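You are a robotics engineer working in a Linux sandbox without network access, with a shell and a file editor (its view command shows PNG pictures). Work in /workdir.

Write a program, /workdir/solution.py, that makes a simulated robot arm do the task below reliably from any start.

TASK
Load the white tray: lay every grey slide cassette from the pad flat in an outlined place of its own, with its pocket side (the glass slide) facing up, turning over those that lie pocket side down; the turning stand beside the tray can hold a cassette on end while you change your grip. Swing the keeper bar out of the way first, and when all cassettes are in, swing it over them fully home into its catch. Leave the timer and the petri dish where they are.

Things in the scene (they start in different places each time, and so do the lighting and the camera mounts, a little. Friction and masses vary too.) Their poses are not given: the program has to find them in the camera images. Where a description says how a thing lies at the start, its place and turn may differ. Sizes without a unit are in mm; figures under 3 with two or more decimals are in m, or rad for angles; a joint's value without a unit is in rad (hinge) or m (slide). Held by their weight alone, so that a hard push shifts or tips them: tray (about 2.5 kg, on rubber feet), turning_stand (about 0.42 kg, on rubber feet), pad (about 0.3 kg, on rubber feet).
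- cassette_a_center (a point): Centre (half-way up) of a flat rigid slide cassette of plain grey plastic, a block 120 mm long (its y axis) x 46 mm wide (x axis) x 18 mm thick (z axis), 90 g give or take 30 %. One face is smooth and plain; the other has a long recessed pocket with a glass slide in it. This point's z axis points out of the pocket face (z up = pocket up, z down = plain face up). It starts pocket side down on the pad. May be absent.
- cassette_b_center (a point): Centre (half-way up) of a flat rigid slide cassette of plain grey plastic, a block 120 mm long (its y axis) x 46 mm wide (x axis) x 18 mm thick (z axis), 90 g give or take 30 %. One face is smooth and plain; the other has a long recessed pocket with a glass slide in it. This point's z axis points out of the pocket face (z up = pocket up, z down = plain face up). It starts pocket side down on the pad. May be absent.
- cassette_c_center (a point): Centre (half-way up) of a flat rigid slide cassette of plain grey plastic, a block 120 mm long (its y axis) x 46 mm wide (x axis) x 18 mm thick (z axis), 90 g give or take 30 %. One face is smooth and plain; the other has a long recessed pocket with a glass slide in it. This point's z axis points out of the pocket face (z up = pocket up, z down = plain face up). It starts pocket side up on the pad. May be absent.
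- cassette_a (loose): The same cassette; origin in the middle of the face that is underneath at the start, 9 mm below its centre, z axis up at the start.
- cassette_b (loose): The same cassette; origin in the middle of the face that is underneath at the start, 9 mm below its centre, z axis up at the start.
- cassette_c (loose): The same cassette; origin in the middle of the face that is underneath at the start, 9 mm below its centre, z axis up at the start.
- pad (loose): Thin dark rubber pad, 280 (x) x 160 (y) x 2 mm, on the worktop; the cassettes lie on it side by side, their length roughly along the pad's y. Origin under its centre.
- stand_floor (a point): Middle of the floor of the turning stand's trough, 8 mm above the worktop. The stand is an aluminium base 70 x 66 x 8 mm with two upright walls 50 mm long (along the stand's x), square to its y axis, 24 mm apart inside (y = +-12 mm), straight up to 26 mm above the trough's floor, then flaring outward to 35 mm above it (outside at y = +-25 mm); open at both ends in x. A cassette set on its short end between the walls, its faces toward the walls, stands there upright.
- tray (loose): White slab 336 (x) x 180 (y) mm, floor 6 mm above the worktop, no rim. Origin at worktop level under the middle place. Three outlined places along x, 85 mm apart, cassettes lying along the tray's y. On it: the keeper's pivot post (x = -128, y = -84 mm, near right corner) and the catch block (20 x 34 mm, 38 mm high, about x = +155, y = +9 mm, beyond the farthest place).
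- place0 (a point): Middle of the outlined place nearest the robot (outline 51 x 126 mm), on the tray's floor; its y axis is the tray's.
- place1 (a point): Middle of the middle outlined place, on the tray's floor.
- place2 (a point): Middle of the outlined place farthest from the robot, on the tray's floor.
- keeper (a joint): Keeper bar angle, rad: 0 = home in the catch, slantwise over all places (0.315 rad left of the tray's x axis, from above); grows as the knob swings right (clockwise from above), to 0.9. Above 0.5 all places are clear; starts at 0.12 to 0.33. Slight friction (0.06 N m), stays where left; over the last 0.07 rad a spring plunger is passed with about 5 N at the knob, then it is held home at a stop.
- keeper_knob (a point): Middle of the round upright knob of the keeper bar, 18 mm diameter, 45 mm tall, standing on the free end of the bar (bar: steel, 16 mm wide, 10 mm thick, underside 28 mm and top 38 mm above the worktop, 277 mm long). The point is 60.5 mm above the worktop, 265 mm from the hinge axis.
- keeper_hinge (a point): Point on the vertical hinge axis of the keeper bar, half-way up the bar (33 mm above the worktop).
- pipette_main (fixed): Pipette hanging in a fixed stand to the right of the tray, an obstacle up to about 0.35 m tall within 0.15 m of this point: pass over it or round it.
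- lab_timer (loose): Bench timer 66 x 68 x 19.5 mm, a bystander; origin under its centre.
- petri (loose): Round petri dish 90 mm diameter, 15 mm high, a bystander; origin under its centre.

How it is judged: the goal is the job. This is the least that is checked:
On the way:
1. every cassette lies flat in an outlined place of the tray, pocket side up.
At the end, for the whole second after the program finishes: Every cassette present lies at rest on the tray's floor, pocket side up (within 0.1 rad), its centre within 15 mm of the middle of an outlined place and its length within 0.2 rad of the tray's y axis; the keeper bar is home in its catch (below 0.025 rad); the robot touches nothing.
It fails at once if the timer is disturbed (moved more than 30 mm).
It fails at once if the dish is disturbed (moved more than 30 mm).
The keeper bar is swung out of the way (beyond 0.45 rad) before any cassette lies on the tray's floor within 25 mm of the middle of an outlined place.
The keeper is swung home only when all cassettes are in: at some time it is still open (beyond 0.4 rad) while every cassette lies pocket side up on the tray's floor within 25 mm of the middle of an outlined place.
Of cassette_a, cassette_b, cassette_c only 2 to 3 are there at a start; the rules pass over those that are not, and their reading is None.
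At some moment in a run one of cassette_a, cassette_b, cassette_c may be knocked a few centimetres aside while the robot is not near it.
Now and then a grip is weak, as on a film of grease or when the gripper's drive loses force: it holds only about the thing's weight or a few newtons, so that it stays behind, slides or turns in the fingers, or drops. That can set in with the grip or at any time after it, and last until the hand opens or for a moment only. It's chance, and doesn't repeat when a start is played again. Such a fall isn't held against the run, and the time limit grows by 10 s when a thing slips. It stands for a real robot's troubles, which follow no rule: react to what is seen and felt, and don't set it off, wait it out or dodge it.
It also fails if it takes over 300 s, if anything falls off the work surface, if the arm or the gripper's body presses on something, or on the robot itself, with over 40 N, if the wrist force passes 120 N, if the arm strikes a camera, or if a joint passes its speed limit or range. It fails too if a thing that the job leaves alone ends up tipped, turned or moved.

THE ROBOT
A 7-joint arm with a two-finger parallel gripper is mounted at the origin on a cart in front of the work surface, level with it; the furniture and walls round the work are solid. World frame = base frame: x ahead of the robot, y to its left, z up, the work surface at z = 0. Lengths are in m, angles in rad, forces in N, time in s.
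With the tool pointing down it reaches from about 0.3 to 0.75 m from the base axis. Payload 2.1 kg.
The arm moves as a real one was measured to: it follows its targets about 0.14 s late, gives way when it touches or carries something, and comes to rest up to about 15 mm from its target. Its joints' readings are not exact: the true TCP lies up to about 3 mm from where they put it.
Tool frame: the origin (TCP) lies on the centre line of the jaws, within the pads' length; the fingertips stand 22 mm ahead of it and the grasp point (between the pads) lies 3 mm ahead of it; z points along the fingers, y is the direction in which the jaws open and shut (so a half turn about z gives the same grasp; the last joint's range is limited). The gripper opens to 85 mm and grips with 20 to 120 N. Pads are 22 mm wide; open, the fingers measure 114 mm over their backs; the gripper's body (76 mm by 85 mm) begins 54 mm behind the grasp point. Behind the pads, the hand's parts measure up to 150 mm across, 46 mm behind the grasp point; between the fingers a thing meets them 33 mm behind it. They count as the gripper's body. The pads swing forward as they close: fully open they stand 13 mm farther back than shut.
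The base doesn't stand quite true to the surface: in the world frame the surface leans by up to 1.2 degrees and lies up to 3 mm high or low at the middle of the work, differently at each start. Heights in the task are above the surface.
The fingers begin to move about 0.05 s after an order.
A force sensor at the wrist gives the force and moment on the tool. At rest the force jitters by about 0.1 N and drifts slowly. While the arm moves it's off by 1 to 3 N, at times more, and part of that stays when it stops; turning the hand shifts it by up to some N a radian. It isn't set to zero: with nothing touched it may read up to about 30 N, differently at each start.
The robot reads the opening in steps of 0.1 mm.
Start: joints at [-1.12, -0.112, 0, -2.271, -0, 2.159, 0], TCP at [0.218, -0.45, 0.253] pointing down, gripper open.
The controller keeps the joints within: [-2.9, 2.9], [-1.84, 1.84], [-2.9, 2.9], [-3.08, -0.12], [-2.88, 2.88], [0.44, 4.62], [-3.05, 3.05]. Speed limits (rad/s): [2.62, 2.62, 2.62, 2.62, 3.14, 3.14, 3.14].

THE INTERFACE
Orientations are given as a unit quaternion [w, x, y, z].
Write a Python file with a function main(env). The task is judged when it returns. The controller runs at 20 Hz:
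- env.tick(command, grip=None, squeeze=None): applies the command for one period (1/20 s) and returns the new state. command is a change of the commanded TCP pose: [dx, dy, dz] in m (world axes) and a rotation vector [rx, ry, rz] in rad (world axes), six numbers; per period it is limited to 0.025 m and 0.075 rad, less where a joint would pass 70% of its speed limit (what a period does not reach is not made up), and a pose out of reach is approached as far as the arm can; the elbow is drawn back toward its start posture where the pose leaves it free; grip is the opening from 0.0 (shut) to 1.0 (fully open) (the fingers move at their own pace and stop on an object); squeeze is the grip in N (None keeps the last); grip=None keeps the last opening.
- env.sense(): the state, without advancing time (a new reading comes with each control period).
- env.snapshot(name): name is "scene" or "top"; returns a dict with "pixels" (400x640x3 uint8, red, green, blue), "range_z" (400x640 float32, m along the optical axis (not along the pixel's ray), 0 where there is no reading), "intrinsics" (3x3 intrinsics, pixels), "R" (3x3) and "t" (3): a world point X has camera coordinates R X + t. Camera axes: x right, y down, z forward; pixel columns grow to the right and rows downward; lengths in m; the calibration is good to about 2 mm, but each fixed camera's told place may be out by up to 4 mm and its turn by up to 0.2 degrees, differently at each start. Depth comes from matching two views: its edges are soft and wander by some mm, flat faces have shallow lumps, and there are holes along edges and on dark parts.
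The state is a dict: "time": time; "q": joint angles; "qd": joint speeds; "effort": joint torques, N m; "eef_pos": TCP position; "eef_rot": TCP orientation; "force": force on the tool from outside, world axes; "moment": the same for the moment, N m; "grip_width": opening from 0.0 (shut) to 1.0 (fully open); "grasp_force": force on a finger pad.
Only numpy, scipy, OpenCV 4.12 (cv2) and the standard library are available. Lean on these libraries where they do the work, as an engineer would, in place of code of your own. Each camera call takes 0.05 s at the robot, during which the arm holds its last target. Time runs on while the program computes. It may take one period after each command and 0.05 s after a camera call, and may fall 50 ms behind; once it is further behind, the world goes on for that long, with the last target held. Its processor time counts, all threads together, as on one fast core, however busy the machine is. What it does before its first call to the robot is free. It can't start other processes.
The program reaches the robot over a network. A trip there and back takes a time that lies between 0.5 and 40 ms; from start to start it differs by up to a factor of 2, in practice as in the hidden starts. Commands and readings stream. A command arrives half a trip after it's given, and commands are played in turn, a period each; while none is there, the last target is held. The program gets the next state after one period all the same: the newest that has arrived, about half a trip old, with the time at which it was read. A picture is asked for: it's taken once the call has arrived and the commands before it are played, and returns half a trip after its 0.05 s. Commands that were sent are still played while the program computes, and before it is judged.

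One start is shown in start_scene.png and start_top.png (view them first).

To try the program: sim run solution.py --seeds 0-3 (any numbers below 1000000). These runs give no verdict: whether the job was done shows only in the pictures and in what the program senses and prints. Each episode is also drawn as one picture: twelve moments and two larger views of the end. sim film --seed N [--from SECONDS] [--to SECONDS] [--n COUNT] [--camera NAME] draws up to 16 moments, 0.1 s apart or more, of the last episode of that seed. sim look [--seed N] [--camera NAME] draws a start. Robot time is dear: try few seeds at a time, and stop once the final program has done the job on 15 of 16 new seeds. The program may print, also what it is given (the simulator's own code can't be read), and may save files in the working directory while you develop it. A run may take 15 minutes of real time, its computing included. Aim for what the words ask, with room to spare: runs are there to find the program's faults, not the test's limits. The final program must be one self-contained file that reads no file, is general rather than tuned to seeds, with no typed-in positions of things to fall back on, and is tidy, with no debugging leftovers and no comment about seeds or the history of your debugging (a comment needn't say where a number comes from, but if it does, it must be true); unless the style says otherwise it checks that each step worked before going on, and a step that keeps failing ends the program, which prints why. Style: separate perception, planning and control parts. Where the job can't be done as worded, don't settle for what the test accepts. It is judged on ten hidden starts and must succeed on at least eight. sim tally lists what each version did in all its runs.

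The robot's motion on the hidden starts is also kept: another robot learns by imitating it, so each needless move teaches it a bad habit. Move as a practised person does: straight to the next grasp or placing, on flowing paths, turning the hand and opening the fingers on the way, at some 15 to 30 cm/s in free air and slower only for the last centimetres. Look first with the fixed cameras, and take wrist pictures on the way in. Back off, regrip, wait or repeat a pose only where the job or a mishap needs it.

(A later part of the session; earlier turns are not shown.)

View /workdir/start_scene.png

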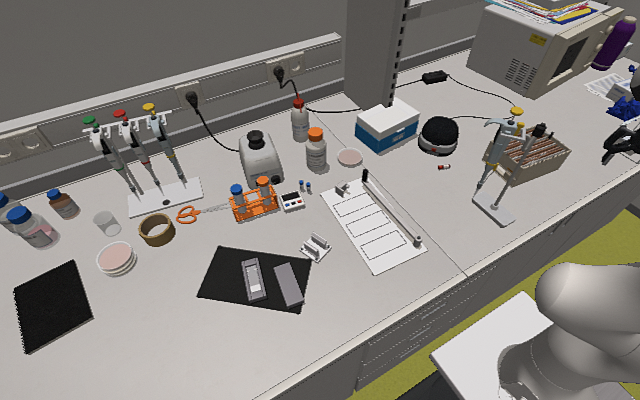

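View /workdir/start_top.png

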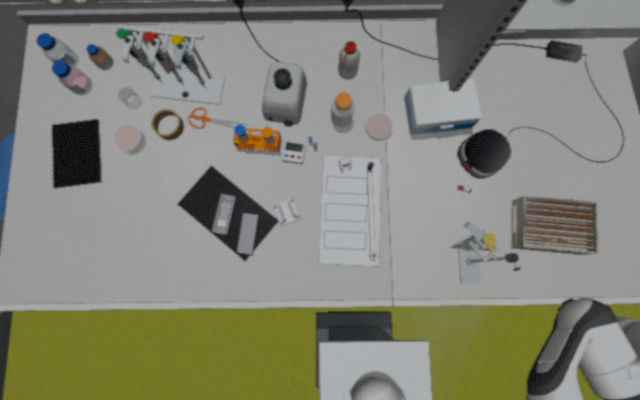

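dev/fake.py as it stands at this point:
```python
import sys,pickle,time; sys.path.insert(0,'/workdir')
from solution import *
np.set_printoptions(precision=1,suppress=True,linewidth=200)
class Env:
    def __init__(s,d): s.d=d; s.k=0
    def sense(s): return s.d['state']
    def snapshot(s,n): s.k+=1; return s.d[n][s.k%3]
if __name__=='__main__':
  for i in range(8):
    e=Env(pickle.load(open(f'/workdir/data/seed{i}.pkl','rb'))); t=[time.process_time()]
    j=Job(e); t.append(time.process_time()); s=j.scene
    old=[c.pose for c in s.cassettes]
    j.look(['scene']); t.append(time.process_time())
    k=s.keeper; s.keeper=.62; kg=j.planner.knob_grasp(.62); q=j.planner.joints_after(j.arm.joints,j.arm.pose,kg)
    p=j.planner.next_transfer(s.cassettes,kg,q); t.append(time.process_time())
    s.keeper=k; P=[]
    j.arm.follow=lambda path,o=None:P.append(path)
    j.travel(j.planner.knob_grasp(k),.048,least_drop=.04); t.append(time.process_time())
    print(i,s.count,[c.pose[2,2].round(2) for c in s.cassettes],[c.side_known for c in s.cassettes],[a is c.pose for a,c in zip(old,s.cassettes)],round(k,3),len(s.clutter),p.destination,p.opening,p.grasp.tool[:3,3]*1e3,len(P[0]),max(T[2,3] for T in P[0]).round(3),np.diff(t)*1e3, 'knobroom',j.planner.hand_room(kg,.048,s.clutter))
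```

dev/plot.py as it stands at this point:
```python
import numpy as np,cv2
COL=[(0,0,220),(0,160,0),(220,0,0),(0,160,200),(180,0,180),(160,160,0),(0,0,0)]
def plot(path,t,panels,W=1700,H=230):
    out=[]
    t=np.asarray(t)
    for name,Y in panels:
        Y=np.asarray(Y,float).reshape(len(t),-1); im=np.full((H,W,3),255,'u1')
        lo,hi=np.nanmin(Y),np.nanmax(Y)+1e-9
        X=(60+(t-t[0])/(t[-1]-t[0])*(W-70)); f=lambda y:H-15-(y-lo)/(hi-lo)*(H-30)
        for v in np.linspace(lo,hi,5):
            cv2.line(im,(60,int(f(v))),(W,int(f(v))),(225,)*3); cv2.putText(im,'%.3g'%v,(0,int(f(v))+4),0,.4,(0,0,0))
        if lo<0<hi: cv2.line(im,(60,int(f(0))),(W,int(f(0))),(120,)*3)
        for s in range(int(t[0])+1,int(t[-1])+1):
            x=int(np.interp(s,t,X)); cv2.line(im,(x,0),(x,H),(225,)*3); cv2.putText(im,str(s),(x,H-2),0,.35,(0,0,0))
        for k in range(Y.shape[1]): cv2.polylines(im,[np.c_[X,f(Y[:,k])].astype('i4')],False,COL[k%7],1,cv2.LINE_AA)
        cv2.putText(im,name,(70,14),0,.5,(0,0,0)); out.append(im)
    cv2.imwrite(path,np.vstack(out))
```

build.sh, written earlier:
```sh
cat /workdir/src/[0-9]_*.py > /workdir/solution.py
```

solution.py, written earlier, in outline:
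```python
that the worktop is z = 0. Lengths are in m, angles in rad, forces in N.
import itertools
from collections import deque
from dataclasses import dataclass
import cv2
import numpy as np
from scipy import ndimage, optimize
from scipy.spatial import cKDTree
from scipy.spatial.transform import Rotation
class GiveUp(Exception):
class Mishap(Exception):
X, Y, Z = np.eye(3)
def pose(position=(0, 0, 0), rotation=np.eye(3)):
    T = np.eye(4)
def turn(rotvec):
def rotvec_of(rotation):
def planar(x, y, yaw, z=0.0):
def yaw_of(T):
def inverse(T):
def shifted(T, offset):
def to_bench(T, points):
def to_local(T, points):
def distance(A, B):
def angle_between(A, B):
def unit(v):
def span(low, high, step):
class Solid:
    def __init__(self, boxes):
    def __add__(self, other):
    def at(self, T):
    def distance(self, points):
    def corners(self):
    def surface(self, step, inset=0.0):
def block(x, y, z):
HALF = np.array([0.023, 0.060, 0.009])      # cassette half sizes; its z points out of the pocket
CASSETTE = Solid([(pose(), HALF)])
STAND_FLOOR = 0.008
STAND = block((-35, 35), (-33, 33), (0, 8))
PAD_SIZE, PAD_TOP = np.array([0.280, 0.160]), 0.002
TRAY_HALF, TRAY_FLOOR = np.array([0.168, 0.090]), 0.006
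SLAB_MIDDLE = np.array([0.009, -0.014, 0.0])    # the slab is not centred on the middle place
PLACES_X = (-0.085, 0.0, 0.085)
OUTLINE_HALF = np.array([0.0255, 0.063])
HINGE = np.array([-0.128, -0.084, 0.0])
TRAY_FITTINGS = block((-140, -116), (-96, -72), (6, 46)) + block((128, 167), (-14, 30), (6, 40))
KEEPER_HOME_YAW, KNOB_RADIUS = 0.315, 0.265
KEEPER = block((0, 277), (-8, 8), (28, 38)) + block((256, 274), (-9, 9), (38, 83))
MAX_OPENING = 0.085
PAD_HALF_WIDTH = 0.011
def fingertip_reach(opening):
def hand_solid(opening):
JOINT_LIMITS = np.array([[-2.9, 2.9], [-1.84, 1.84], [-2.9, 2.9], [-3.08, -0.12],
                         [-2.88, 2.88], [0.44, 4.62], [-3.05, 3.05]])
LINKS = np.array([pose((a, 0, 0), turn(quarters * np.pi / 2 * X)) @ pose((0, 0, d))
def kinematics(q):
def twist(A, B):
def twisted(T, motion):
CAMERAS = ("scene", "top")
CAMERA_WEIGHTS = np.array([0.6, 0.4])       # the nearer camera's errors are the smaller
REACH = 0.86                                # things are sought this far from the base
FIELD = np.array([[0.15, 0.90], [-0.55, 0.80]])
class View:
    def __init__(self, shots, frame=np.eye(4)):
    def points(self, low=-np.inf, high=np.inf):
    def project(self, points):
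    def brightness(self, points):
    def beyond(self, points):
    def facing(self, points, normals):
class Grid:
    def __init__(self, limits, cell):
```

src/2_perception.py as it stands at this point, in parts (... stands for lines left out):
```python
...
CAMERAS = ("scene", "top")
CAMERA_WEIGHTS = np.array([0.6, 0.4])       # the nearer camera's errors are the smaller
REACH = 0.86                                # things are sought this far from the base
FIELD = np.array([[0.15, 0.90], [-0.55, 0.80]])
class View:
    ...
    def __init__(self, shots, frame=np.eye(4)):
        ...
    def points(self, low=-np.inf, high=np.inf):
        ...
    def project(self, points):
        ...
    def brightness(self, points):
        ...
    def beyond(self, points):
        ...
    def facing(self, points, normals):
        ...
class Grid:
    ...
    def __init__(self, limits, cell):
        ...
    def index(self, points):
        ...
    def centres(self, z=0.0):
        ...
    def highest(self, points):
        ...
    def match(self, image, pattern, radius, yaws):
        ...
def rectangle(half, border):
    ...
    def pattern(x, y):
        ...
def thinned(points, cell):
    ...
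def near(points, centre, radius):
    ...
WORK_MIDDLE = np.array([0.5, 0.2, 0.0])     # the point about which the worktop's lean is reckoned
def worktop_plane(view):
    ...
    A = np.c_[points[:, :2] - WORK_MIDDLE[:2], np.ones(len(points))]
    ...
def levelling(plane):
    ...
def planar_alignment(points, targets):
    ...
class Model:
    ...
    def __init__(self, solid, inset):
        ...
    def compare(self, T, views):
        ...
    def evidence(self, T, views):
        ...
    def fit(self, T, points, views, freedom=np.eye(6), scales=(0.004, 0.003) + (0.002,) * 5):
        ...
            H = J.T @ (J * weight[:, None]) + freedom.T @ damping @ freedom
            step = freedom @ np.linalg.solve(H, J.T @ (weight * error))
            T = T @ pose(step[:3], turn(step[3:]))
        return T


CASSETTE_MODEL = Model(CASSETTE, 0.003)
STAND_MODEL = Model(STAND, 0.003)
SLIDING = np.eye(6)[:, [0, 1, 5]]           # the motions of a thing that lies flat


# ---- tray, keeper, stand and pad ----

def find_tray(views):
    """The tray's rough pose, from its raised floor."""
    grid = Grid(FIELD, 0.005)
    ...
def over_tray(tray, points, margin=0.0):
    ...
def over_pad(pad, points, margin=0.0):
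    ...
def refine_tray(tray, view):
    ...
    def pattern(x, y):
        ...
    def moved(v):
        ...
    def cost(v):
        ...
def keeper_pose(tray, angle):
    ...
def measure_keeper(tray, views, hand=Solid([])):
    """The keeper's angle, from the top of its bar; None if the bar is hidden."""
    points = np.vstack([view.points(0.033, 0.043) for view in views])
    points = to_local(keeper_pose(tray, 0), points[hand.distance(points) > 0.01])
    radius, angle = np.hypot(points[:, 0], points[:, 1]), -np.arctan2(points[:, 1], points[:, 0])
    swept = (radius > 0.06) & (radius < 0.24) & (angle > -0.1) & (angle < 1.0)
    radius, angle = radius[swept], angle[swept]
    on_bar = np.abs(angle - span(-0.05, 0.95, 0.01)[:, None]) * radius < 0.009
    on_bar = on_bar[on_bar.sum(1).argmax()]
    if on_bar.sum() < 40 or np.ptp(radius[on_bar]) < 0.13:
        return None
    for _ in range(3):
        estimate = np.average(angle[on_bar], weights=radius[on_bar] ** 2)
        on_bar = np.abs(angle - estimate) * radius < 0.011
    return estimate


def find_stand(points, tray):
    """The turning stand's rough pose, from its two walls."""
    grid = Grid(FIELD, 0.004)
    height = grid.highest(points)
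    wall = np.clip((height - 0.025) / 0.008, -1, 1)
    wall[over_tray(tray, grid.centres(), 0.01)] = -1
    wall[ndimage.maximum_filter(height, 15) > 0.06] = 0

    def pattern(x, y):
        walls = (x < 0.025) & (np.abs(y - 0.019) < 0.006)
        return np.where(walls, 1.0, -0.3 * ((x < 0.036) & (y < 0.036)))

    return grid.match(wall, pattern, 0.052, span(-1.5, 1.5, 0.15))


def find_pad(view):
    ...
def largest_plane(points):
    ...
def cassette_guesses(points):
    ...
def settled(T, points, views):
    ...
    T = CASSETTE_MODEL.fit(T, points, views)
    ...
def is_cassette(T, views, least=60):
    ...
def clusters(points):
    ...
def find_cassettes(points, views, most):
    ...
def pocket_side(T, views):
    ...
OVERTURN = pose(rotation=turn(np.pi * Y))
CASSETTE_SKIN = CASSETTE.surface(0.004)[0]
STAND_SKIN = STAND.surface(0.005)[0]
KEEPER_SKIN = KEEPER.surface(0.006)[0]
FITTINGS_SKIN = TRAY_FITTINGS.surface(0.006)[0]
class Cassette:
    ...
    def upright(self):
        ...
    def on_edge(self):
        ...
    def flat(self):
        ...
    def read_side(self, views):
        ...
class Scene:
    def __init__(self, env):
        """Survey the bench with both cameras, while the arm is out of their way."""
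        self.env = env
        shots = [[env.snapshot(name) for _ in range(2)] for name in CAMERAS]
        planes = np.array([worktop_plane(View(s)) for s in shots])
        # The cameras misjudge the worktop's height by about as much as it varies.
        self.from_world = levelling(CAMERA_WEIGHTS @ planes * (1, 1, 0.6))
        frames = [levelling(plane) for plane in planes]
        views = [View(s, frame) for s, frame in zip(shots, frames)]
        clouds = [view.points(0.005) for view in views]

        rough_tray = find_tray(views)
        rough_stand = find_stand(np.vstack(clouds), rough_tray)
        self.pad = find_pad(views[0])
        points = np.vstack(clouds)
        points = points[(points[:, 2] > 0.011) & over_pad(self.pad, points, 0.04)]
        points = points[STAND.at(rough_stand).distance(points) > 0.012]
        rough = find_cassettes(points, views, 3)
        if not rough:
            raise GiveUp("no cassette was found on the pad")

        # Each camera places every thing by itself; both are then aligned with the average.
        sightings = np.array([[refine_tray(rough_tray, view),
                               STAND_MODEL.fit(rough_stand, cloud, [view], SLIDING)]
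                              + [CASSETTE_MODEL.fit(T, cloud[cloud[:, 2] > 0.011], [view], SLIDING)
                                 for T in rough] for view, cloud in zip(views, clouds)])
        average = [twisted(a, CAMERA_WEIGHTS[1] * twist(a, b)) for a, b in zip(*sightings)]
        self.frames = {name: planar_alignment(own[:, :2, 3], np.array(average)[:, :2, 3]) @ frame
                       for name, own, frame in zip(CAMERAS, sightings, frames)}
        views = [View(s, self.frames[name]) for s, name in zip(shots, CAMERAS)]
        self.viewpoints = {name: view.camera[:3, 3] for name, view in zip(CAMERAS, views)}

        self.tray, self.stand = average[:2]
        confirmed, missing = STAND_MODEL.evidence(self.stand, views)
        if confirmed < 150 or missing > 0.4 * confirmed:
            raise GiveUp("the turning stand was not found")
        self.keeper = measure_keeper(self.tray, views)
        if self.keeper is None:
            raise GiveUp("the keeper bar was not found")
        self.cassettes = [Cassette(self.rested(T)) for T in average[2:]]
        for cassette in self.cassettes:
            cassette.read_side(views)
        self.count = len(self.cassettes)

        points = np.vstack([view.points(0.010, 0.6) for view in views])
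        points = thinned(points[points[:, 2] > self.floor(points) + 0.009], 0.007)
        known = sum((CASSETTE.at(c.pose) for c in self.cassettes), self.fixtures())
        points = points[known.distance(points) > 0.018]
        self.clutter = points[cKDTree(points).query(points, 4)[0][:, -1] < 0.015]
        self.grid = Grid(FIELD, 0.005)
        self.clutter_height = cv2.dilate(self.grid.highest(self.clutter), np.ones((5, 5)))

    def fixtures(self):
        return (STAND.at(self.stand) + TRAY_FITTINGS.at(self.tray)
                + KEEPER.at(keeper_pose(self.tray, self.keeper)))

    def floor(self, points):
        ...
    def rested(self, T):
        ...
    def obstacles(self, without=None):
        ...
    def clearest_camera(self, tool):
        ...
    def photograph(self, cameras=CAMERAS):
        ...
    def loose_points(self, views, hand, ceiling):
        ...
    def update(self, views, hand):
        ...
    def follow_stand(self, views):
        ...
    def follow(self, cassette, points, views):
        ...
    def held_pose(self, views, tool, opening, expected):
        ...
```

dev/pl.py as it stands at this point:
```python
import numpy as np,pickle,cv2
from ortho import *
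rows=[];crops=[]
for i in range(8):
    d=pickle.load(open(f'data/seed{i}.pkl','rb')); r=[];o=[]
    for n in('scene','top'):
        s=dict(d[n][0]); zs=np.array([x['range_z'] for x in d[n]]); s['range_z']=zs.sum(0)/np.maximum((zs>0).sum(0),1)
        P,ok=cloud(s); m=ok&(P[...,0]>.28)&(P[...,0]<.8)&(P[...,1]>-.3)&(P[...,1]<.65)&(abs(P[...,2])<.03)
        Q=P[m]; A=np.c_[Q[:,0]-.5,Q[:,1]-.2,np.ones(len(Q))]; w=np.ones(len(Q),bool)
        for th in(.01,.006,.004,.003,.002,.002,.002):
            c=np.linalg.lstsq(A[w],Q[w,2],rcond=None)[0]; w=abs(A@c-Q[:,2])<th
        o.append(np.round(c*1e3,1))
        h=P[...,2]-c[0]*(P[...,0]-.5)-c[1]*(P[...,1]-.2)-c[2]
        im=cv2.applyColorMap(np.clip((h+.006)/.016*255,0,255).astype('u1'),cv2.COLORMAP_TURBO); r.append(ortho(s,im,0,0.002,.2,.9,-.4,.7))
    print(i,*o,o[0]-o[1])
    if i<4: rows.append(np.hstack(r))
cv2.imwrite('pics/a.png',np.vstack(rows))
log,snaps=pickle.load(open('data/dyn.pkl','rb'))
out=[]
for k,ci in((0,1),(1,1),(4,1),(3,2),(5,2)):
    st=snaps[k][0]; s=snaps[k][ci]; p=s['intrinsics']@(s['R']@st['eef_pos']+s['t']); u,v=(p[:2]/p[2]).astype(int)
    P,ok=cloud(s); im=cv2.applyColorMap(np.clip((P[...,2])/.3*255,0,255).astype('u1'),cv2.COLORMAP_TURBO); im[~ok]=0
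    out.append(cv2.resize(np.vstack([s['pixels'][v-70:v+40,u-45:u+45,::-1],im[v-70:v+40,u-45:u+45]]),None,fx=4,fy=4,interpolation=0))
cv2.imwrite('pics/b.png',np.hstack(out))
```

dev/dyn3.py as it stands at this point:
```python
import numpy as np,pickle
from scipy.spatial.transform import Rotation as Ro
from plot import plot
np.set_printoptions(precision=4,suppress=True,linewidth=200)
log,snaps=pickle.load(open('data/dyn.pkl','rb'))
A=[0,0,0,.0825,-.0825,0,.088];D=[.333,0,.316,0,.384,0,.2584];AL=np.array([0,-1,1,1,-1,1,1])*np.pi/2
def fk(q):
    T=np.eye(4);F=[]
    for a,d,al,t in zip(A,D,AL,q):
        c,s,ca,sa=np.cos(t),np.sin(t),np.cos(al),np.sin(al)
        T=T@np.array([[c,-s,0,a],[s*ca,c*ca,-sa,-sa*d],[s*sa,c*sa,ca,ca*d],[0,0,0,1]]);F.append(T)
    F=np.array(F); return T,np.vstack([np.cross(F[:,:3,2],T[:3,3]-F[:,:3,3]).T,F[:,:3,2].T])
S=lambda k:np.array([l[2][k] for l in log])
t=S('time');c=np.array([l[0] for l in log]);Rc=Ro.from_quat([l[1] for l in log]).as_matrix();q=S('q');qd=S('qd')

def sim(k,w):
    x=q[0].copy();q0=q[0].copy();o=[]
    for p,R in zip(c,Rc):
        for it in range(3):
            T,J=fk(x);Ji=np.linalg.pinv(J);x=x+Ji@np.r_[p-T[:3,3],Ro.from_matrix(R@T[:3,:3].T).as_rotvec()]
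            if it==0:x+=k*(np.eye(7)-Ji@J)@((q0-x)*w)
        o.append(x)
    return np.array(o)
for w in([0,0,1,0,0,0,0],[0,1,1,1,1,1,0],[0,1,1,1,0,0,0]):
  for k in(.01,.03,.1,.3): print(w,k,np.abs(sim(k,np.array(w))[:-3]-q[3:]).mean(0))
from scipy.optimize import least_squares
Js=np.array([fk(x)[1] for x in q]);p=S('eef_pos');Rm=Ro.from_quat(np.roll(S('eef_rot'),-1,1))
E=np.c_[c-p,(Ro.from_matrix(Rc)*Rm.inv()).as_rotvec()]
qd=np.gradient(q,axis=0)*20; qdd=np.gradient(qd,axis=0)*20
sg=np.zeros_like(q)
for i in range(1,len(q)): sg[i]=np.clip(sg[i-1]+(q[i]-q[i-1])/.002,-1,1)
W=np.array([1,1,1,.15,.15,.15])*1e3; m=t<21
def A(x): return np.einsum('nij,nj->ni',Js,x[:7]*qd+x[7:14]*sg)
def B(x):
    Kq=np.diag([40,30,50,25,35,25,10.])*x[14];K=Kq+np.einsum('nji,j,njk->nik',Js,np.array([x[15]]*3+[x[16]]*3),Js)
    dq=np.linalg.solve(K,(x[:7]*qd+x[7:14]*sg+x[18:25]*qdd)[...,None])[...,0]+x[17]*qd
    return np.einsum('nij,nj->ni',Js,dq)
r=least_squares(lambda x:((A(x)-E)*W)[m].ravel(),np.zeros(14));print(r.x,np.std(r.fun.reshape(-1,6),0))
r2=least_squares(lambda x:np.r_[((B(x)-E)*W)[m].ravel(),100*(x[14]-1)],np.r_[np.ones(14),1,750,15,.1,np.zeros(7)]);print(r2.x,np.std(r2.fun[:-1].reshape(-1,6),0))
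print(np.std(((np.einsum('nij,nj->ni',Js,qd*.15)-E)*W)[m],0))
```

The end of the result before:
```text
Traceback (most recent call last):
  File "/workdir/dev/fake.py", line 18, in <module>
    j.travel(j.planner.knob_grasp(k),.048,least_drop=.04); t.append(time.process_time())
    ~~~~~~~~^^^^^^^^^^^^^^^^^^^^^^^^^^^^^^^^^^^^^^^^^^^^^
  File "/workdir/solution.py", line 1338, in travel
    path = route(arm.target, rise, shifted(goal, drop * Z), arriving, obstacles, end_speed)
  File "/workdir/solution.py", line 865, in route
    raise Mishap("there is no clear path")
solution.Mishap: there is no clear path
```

```bash
cd /workdir; wc -l src/*; python3 - <<'E'
p='src/2_perception.py'; s=open(p).read()
s=s.replace("view.points(0.010, 0.6)","view.points(0.010, 0.40)")
s=s.replace("""        points = points[known.distance(points) > 0.018]
""","""        hand = hand_solid(MAX_OPENING).at(self.from_world @ kinematics(env.sense()["q"])[0])
        points = points[(known.distance(points) > 0.018) & (hand.distance(points) > 0.03)]
""")
open(p,'w').write(s)
E
sh dev/build.sh; export OMP_NUM_THREADS=1 OPENBLAS_NUM_THREADS=1; python3 dev/fake.py
```

```text
  202 src/1_geometry.py
  586 src/2_perception.py
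  289 src/3_planning.py
  163 src/4_control.py
  218 src/5_job.py
 1458 total
0 2 [np.float64(-1.0), np.float64(1.0)] [True, True] [True, True] 0.161 7704 tray 0.066 [ 0.   0.  11.9] 70 0.443 [351.2  28.   18.9  25.5] knobroom 0.02
1 3 [np.float64(-1.0), np.float64(1.0), np.float64(-1.0)] [True, True, True] [True, True, True] 0.187 7613 tray 0.066 [ 0.   0.  11.9] 70 0.435 [402.3  31.6  21.2  29.3] knobroom 0.02
2 3 [np.float64(1.0), np.float64(-1.0), np.float64(-1.0)] [True, True, True] [True, True, True] 0.279 7506 stand 0.056999999999999995 [  0.  -13.9 -14. ] 57 0.332 [405.7  27.3  33.   15.7] knobroom 0.02
3 2 [np.float64(1.0), np.float64(-1.0)] [True, True] [True, True] 0.244 7474 stand 0.056999999999999995 [  0.  -13.9 -14. ] 67 0.408 [345.4  24.7  20.4  21.8] knobroom 0.02
4 2 [np.float64(1.0), np.float64(-1.0)] [True, True] [True, True] 0.129 7454 tray 0.066 [ 0.   0.  11.9] 72 0.431 [319.6  21.5  15.9  23.1] knobroom 0.02
5 2 [np.float64(-1.0), np.float64(1.0)] [True, True] [True, True] 0.135 7159 stand 0.061 [  0.  -13.9 -14. ] 63 0.382 [330.4  24.1  19.8  21.4] knobroom 0.02
6 2 [np.float64(-1.0), np.float64(1.0)] [True, True] [True, True] 0.133 7302 stand 0.061 [  0.  -13.9 -14. ] 71 0.434 [331.4  22.8  18.4  22.9] knobroom 0.02
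7 2 [np.float64(-1.0), np.float64(-1.0)] [True, True] [True, True] 0.21 7609 stand 0.061 [  0.  -13.9 -14. ] 56 0.332 [326.2  24.1  14.1  15.8] knobroom 0.011406578008801484
```

```bash
cd /workdir; python3 - <<'E'
p='src/2_perception.py'; s=open(p).read()
s=s.replace("""        self.clutter_height = cv2.dilate(self.grid.highest(self.clutter), np.ones((5, 5)))
""","""        self.clutter_height = cv2.dilate(self.grid.highest(self.clutter), np.ones((5, 5)))
        # Tall things are thin and half hidden, and are passed at speed: give them a wide berth.
        tall = self.clutter[self.clutter[:, 2] > 0.16]
        berth = [tall + 0.035 * (Z + side) for side in (X, -X, Y, -Y)]
        self.clutter = np.vstack([self.clutter, thinned(np.vstack(berth), 0.015)])
""")
a=s.index('    for _ in range(3):\n        estimate'); b=s.index('def find_stand')
s=s[:a]+'''    rough = keeper_pose(tray, np.median(angle[on_bar]))
    fitted = BAR_MODEL.fit(rough, points, views, np.eye(6)[:, [5]], (0.003, 0.002, 0.002))
    return KEEPER_HOME_YAW - yaw_of(inverse(tray) @ fitted)


'''+s[b:]
s=s.replace("""    points = np.vstack([view.points(0.033, 0.043) for view in views])
    points = to_local(keeper_pose(tray, 0), points[hand.distance(points) > 0.01])
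    radius, angle = np.hypot(points[:, 0], points[:, 1]), -np.arctan2(points[:, 1], points[:, 0])
    swept = (radius > 0.06) & (radius < 0.24) & (angle > -0.1) & (angle < 1.0)
    radius, angle = radius[swept], angle[swept]
""","""    points = np.vstack([view.points(0.032, 0.043) for view in views])
    points = points[hand.distance(points) > 0.01]
    x, y, _ = to_local(keeper_pose(tray, 0), points).T
    radius, angle = np.hypot(x, y), -np.arctan2(y, x)
    swept = (radius > 0.06) & (radius < 0.24) & (angle > -0.1) & (angle < 1.0)
    points, radius, angle = points[swept], radius[swept], angle[swept]
""").replace("from the top of its bar;","from its bar;")
s=s.replace("STAND_MODEL = Model(STAND, 0.003)\n","STAND_MODEL = Model(STAND, 0.003)\nBAR_MODEL = Model(Solid(KEEPER.boxes[:1]), 0.004)\n")
open(p,'w').write(s)
E
sh dev/build.sh; export OMP_NUM_THREADS=1 OPENBLAS_NUM_THREADS=1; python3 dev/fake.py | cut -c 50-; python3 dev/mk.py; sim run dev/traced.py --seeds 0
```

```text
ue] [True, True] 0.19 8457 tray 0.066 [ 0.   0.  11.9] 74 0.488 [342.9  28.4  17.9  25.8] knobroom 0.02
4(-1.0)] [True, True, True] [True, True, True] 0.207 8367 tray 0.066 [ 0.   0.  11.9] 75 0.48 [372.2  29.1  19.1  25.7] knobroom 0.02
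4(-1.0)] [True, True, True] [True, True, True] 0.3 8210 stand 0.056999999999999995 [  0.  -13.9 -14. ] 64 0.412 [325.7  23.5  32.2  20. ] knobroom 0.02
ue] [True, True] 0.262 8227 stand 0.056999999999999995 [  0.  -13.9 -14. ] 70 0.445 [283.2  23.4  19.1  21.3] knobroom 0.02
ue] [True, True] 0.155 8146 tray 0.066 [ 0.   0.  11.9] 76 0.476 [335.3  24.6  18.7  27.4] knobroom 0.02
ue] [True, True] 0.16 7868 stand 0.061 [  0.  -13.9 -14. ] 69 0.448 [331.6  23.8  19.5  24.5] knobroom 0.02
ue] [True, True] 0.157 7947 stand 0.061 [  0.  -13.9 -14. ] 75 0.479 [329.2  23.3  19.6  29. ] knobroom 0.02
rue] [True, True] 0.223 8360 stand 0.061 [  0.  -13.9 -14. ] 63 0.412 [336.2  28.6  13.3  21.9] knobroom 0.011406578008801484
seed 0: ran (29.51 s, 1.23 s of it while the program computed)
  peaks (forces smoothed over 0.04 s; joint_speed as a share of its limit): {'wrist_N': 11.1, 'joint_speed': 0.62}
  printed:
      start 0.56 k=0.177 st=[509.9 301.4] 22 [437.7 540.8  11. ] -90 z-1.00 | [352.3 374.8  11. ] 94 z1.00 tray [527.8  45.7] -0.4
      4.36-5.41 descend h=-1.7 off=[-1.4 -0.4]
      5.76-6.76 crank False
      6.91-6.91 update k=0.657 st=[509.9 301.4] 22 [437.7 540.8  11. ] -90 z-1.00 | [352.3 374.8  11. ] 94 z1.00
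      6.91-6.91 next_transfer tray open 66 g=[ 0.   0.  11.9] from [352.3 374.8  11. ]
      9.72-9.72 update k=0.657 st=[509.9 301.4] 22 [437.7 540.8  11. ] -90 z-1.00 | [352.3 374.8  11. ] 94 z1.00
      9.72-11.22 descend h=1.4 off=[-1.9 -2.7]
      13.68-13.68 held_pose same ev=(164, 11) d=[ 2.5 -3.   3.7]
      13.68-14.73 descend h=0.2 off=[2.9 0.1]
      14.88-14.88 update k=0.657 st=[509.9 301.4] 22 [437.7 540.8  11. ] -90 z-1.00 | [445.7  46.5  15. ] 180 z1.00
      14.88-14.88 next_transfer stand open 66 g=[  0.   13.9 -14. ] from [437.7 540.8  11. ]
      17.68-17.68 update k=0.627 st=[509.9 301.4] 22 [437.7 540.8  11. ] -90 z-1.00 | [445.7  46.5  15. ] 180 z1.00
      17.68-18.63 descend h=1.1 off=[0.8 0.4]
      21.18-21.18 held_pose same ev=(227, 29) d=[ 2.4  7.2 -1. ]
      21.18-23.28 descend h=-0.2 off=[-1.8  2.2]
      23.38-23.38 next_transfer tray open 82 g=[ 0.  13.9 14. ] from [508.2 303.7  68. ]
      25.08-25.08 update k=0.629 st=[509.9 301.4] 22 [445.7  46.5  15. ] 180 z1.00 | [508.2 303.7  68. ] -158 z-0.00u
      25.08-26.48 descend h=1.7 off=[-1. -2.]
    26.9 s: there is no clear path
      26.99-26.99 held_pose None ev=(114, 23) d=[ 0.2  0.6 -5.7]
    27.0 s: there is no clear path
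      27.21-27.21 held_pose None ev=(113, 32) d=[ 1.1  0.3 -5. ]
    27.2 s: there is no clear path
      27.42-27.42 held_pose None ev=(103, 28) d=[ 0.5  0.4 -4.8]
    27.4 s: there is no clear path
      27.62-27.62 held_pose None ev=(114, 25) d=[ 1.2  0.8 -5.2]
    27.6 s: there is no clear path
      27.83-27.83 held_pose None ev=(111, 31) d=[ 1.8  0.3 -4.5]
    27.8 s: there is no clear path
      28.04-28.04 held_pose None ev=(116, 25) d=[ 1.   0.7 -4.7]
    28.0 s: there is no clear path
    Stopped: too many setbacks in a row, the last: there is no clear path
    /workdir/data/r_0.45633.pkl
seed 0 drawn, picture: /workdir/pics/film_10_0.png
1 run
```

```bash
cd /workdir; cat > dev/rp.py <<'E'
import sys,pickle; sys.path.insert(0,'/workdir')
from solution import *
from plot import plot
LOG,SH=pickle.load(open(sys.argv[1],'rb'))
a,b=(float(sys.argv[2]),float(sys.argv[3])) if len(sys.argv)>2 else (0,999)
L=[l for l in LOG if a<=l[0]['time']<=b]
t=np.array([l[0]['time'] for l in L]); P=[l[4]@pose(l[0]['eef_pos'],Rotation.from_quat(np.roll(l[0]['eef_rot'],-1)).as_matrix()) for l in L]
p=np.array([T[:3,3] for T in P]); tg=np.array([l[3][:3,3] for l in L]); td=np.array([np.interp(t-.15,t,c) for c in tg.T]).T
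F=np.array([l[0]['force'] for l in L])
plot('pics/b.png',t,[('err',(p-td)*1e3),('z',np.c_[p[:,2],tg[:,2]]*1e3),('speed',np.r_[0,np.linalg.norm(np.diff(p,axis=0),axis=1)/np.maximum(np.diff(t),.01)]),('F',F-F[0]),('w',[l[0]['grip_width']*85 for l in L]),('gf',[l[0]['grasp_force'] for l in L]),('q',[l[0]['q'] for l in L])],H=200)
out=[]
for n,st,s in SH[4:]:
    if not a<=st['time']<=b: continue
    u=s['intrinsics']@(s['R']@st['eef_pos']+s['t']); u,v=(u[:2]/u[2]).astype(int); u=np.clip(u,55,585); v=np.clip(v,55,345)
    im=cv2.resize(s['pixels'][v-55:v+55,u-55:u+55,::-1],None,fx=3,fy=3,interpolation=cv2.INTER_CUBIC); cv2.putText(im,'%s %.2f'%(n,st['time']),(3,14),0,.5,(0,255,255)); out.append(im)
while len(out)%5: out.append(0*out[0])
if out: cv2.imwrite('pics/a.png',np.vstack([np.hstack(out[i:i+5]) for i in range(0,min(len(out),30),5)]))
E
python3 dev/rp.py data/r_0.45633.pkl 0 27.1
```

View /workdir/pics/b.png

View /workdir/pics/a.png

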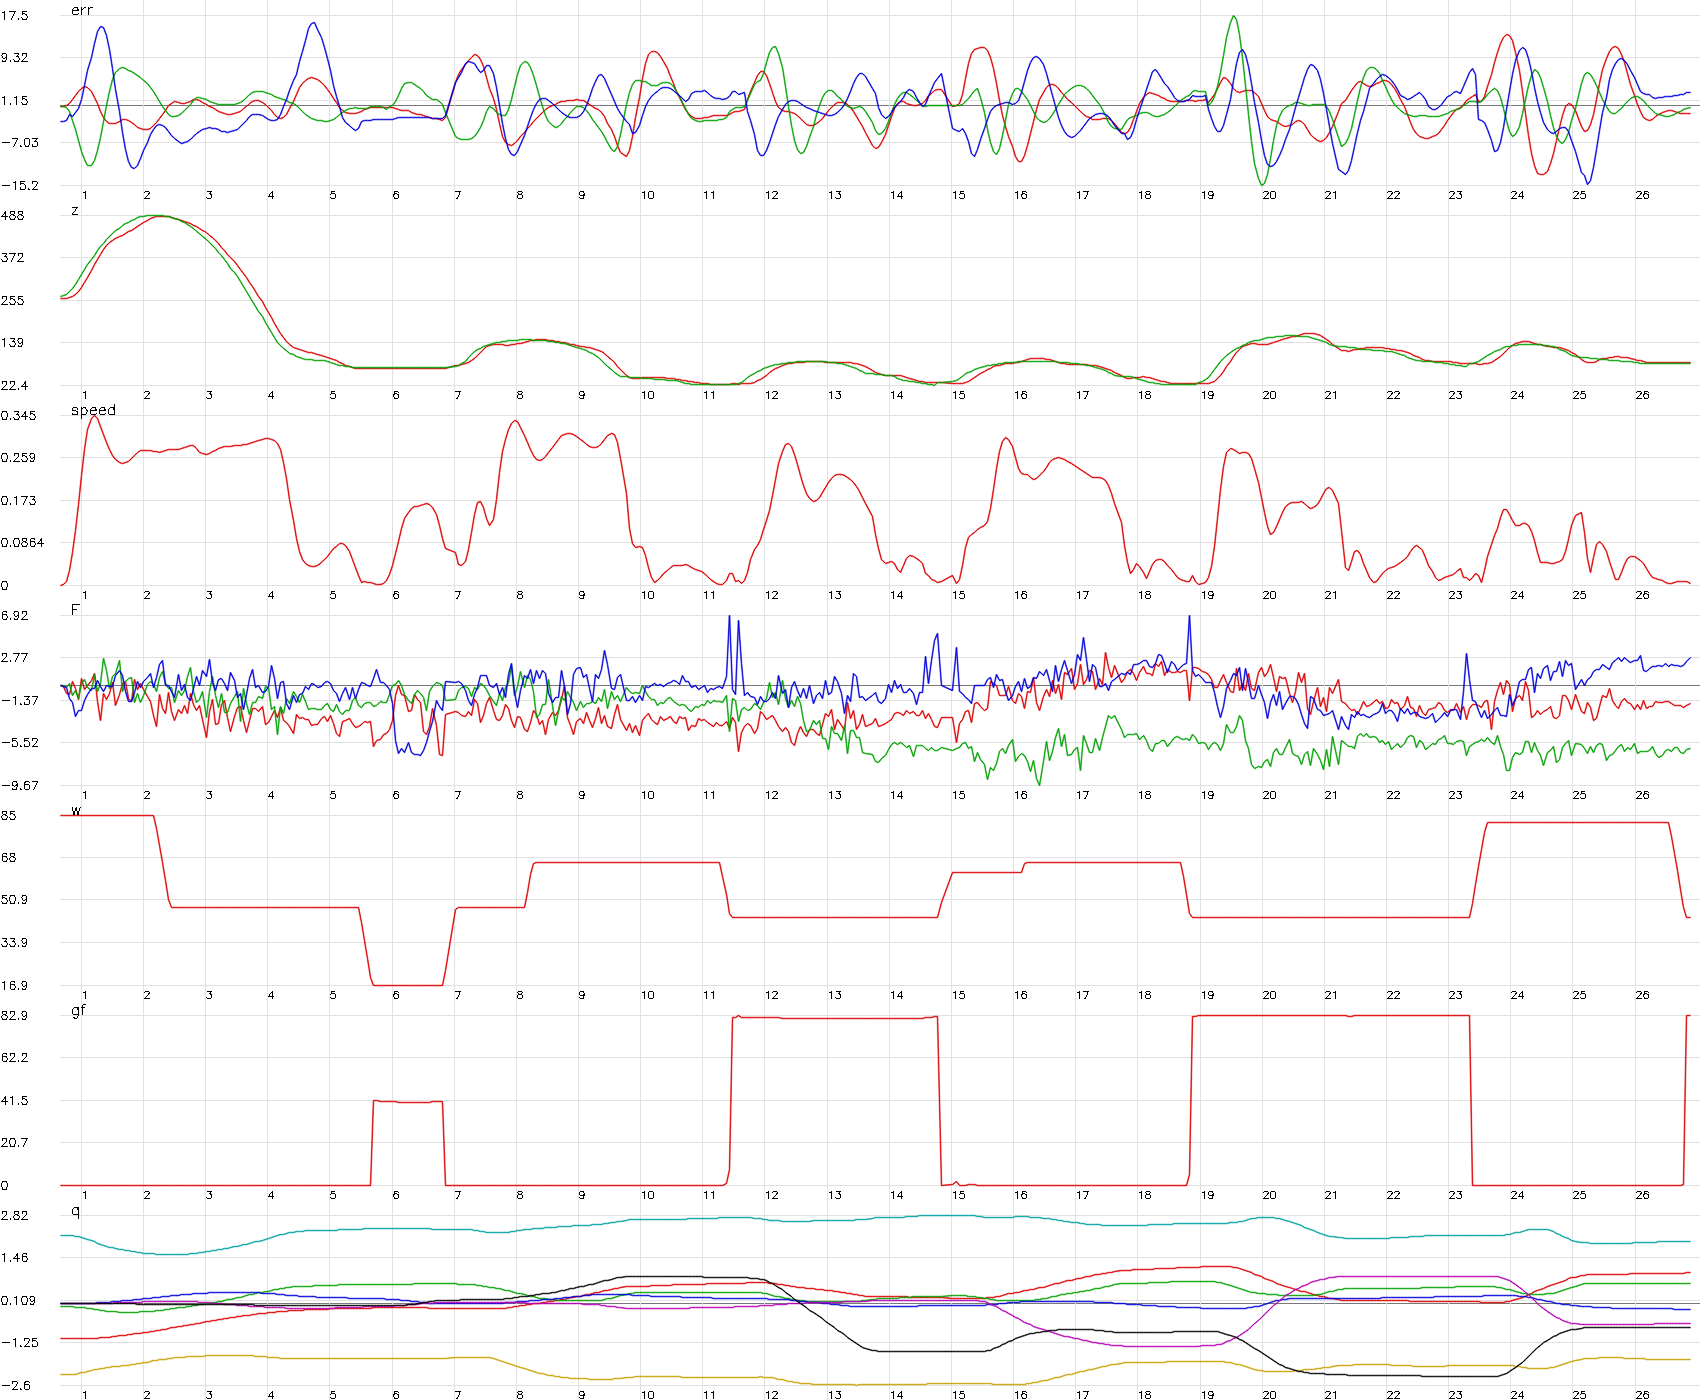

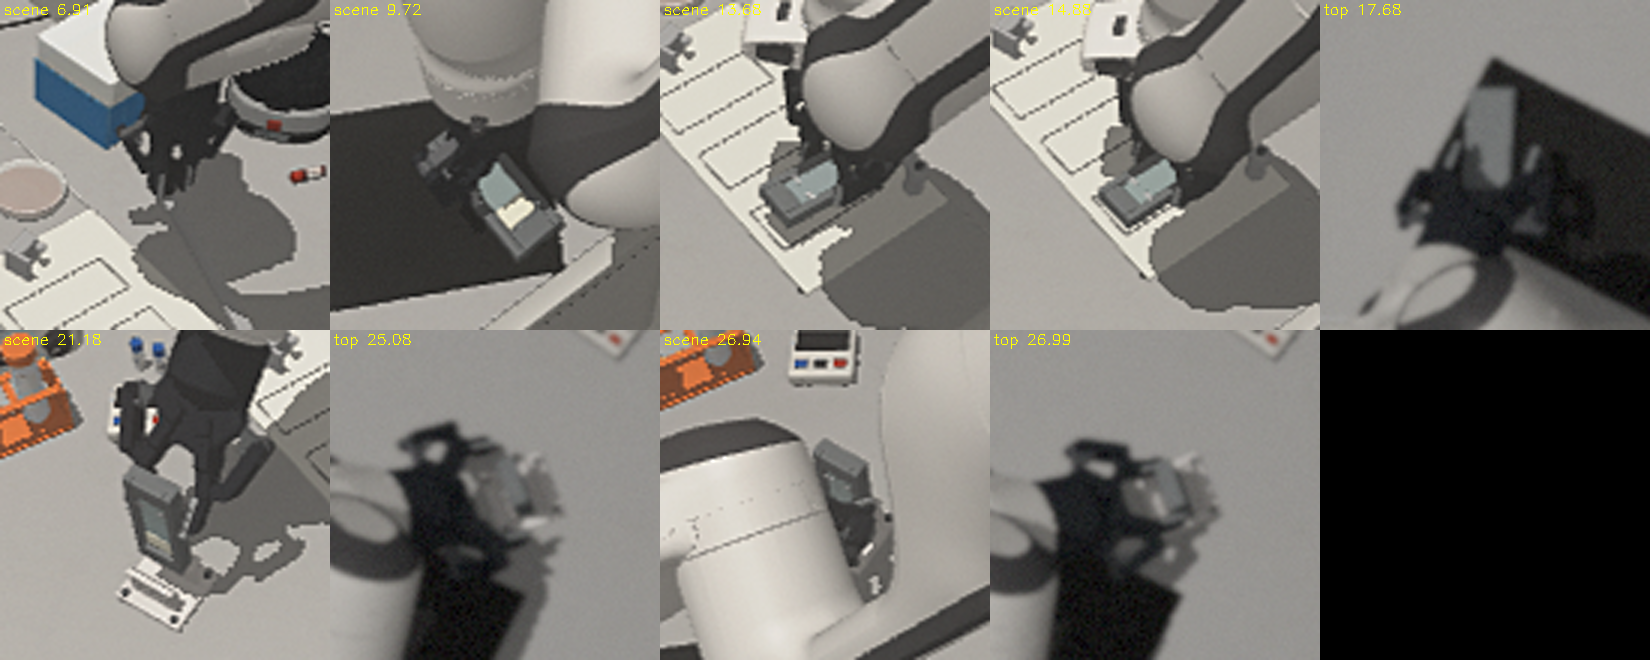

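```bash
cd /workdir; cat > dev/id.py <<'E'
import sys,pickle; sys.path.insert(0,'/workdir')
from solution import *
from plot import plot
from scipy.optimize import least_squares
np.set_printoptions(precision=3,suppress=True,linewidth=200)
def P(s): return pose(s['eef_pos'],Rotation.from_quat(np.roll(s['eef_rot'],-1)).as_matrix())
sets=[]
log,_=pickle.load(open('data/dyn.pkl','rb')); log=[l for l in log if l[2]['time']<21]
sets.append(([l[2] for l in log],[pose(l[0],Rotation.from_quat(l[1]).as_matrix()) for l in log]))
for f in sys.argv[1:]:
    LOG,SH=pickle.load(open(f,'rb')); T=P(SH[0][1]); C=[]
    for l in LOG: T=twisted(T,l[1]); C.append(T)
    sets.append(([l[0] for l in LOG],C))
def frames(q):
    sp=np.array([pose(rotation=turn(a*Z)) for a in q]); return np.array(list(itertools.accumulate(LINKS@sp,np.matmul)))
D=dict(E=[],J=[],qd=[],qdd=[],sg=[],Mq=[],g=[],t=[],cv=[])
off=0
for S,C in sets:
    t=np.array([s['time'] for s in S]); q=np.array([s['q'] for s in S]); qd=np.array([s['qd'] for s in S]); qdd=np.gradient(qd,t,axis=0)
    sg=np.zeros_like(q)
    for i in range(1,len(q)): sg[i]=np.clip(sg[i-1]+(q[i]-q[i-1])/.001,-1,1)
    for i in range(2,len(S)-1):
        if t[i+1]-t[i-2]>.16: continue
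        F=frames(q[i]); J=kinematics(q[i])[1]; Ms=[]
        for k,pt in((3,F[3,:3,3]),(5,F[5,:3,3]),(7,F[6,:3,3]-.13*F[6,:3,2])):
            Jp=np.cross(F[:,:3,2],pt-F[:,:3,3]).T; Jp[:,k:]=0; Ms.append(Jp.T@Jp@qdd[i])
        D['E'].append(twist(P(S[i]),C[i-1]));D['J'].append(J);D['qd'].append(qd[i]);D['qdd'].append(qdd[i]);D['sg'].append(sg[i]);D['Mq'].append(Ms);D['g'].append(Jp[2]);D['t'].append(t[i]+off);D['cv'].append(twist(C[i-1],C[i])*20)
    off+=t[-1]
D={k:np.array(v) for k,v in D.items()}; J=D['J'];qd=D['qd']
W=np.array([1,1,1,.15,.15,.15])*1e3
KQ=np.array([40,30,50,25,35,25,10.]);DQ=np.array([4,6,5,5,3,2,1.])
def B(x):
    kx=np.repeat(x[0:2]*[750,15],3);dx=np.repeat(x[2:4]*[37,2],3)
    K=np.diag(KQ)+np.einsum('nji,j,njk->nik',J,kx,J)
    tau=x[4:11]*DQ*qd+np.einsum('nji,j,njk,nk->ni',J,dx,J,qd)+x[11:18]*D['sg']+np.einsum('m,nmi->ni',x[18:21],D['Mq'])+x[21]*D['qdd']+x[22]*D['g']
    return np.einsum('nij,nj->ni',J,np.linalg.solve(K,tau[...,None])[...,0]+x[23]*qd)
x0=np.r_[np.ones(11),.4*np.ones(7),4,3,2,.2,0,0]
print('nominal',np.std((B(x0)-D['E'])*W,0))
r=least_squares(lambda x:((B(x)-D['E'])*W).ravel(),x0,loss='soft_l1');print(r.x,np.std(r.fun.reshape(-1,6),0))
res=r.fun.reshape(-1,6); base=(np.einsum('nij,nj->ni',J,qd*.12)-D['E'])*W; print(base.std(0))
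plot('pics/b.png',D['t'],[('res',res[:,:3]),('resr',res[:,3:]),('base',base[:,:3])])
E
python3 dev/id.py data/r_0.45633.pkl
```

View /workdir/pics/b.png

```text
nominal [4.833 4.572 4.252 1.844 1.831 1.847]
[ 0.413  1.512  0.746  1.36   0.559  1.094  1.285  1.369  0.901  1.083  0.993  0.837  0.549  0.544  0.622  1.071  0.3    0.397  5.085  1.919  1.304 -0.03   1.888 -0.02 ] [2.688 2.103 3.07  1.027 0.933 0.787]
[6.321 5.701 4.763 2.167 1.784 1.883]
```

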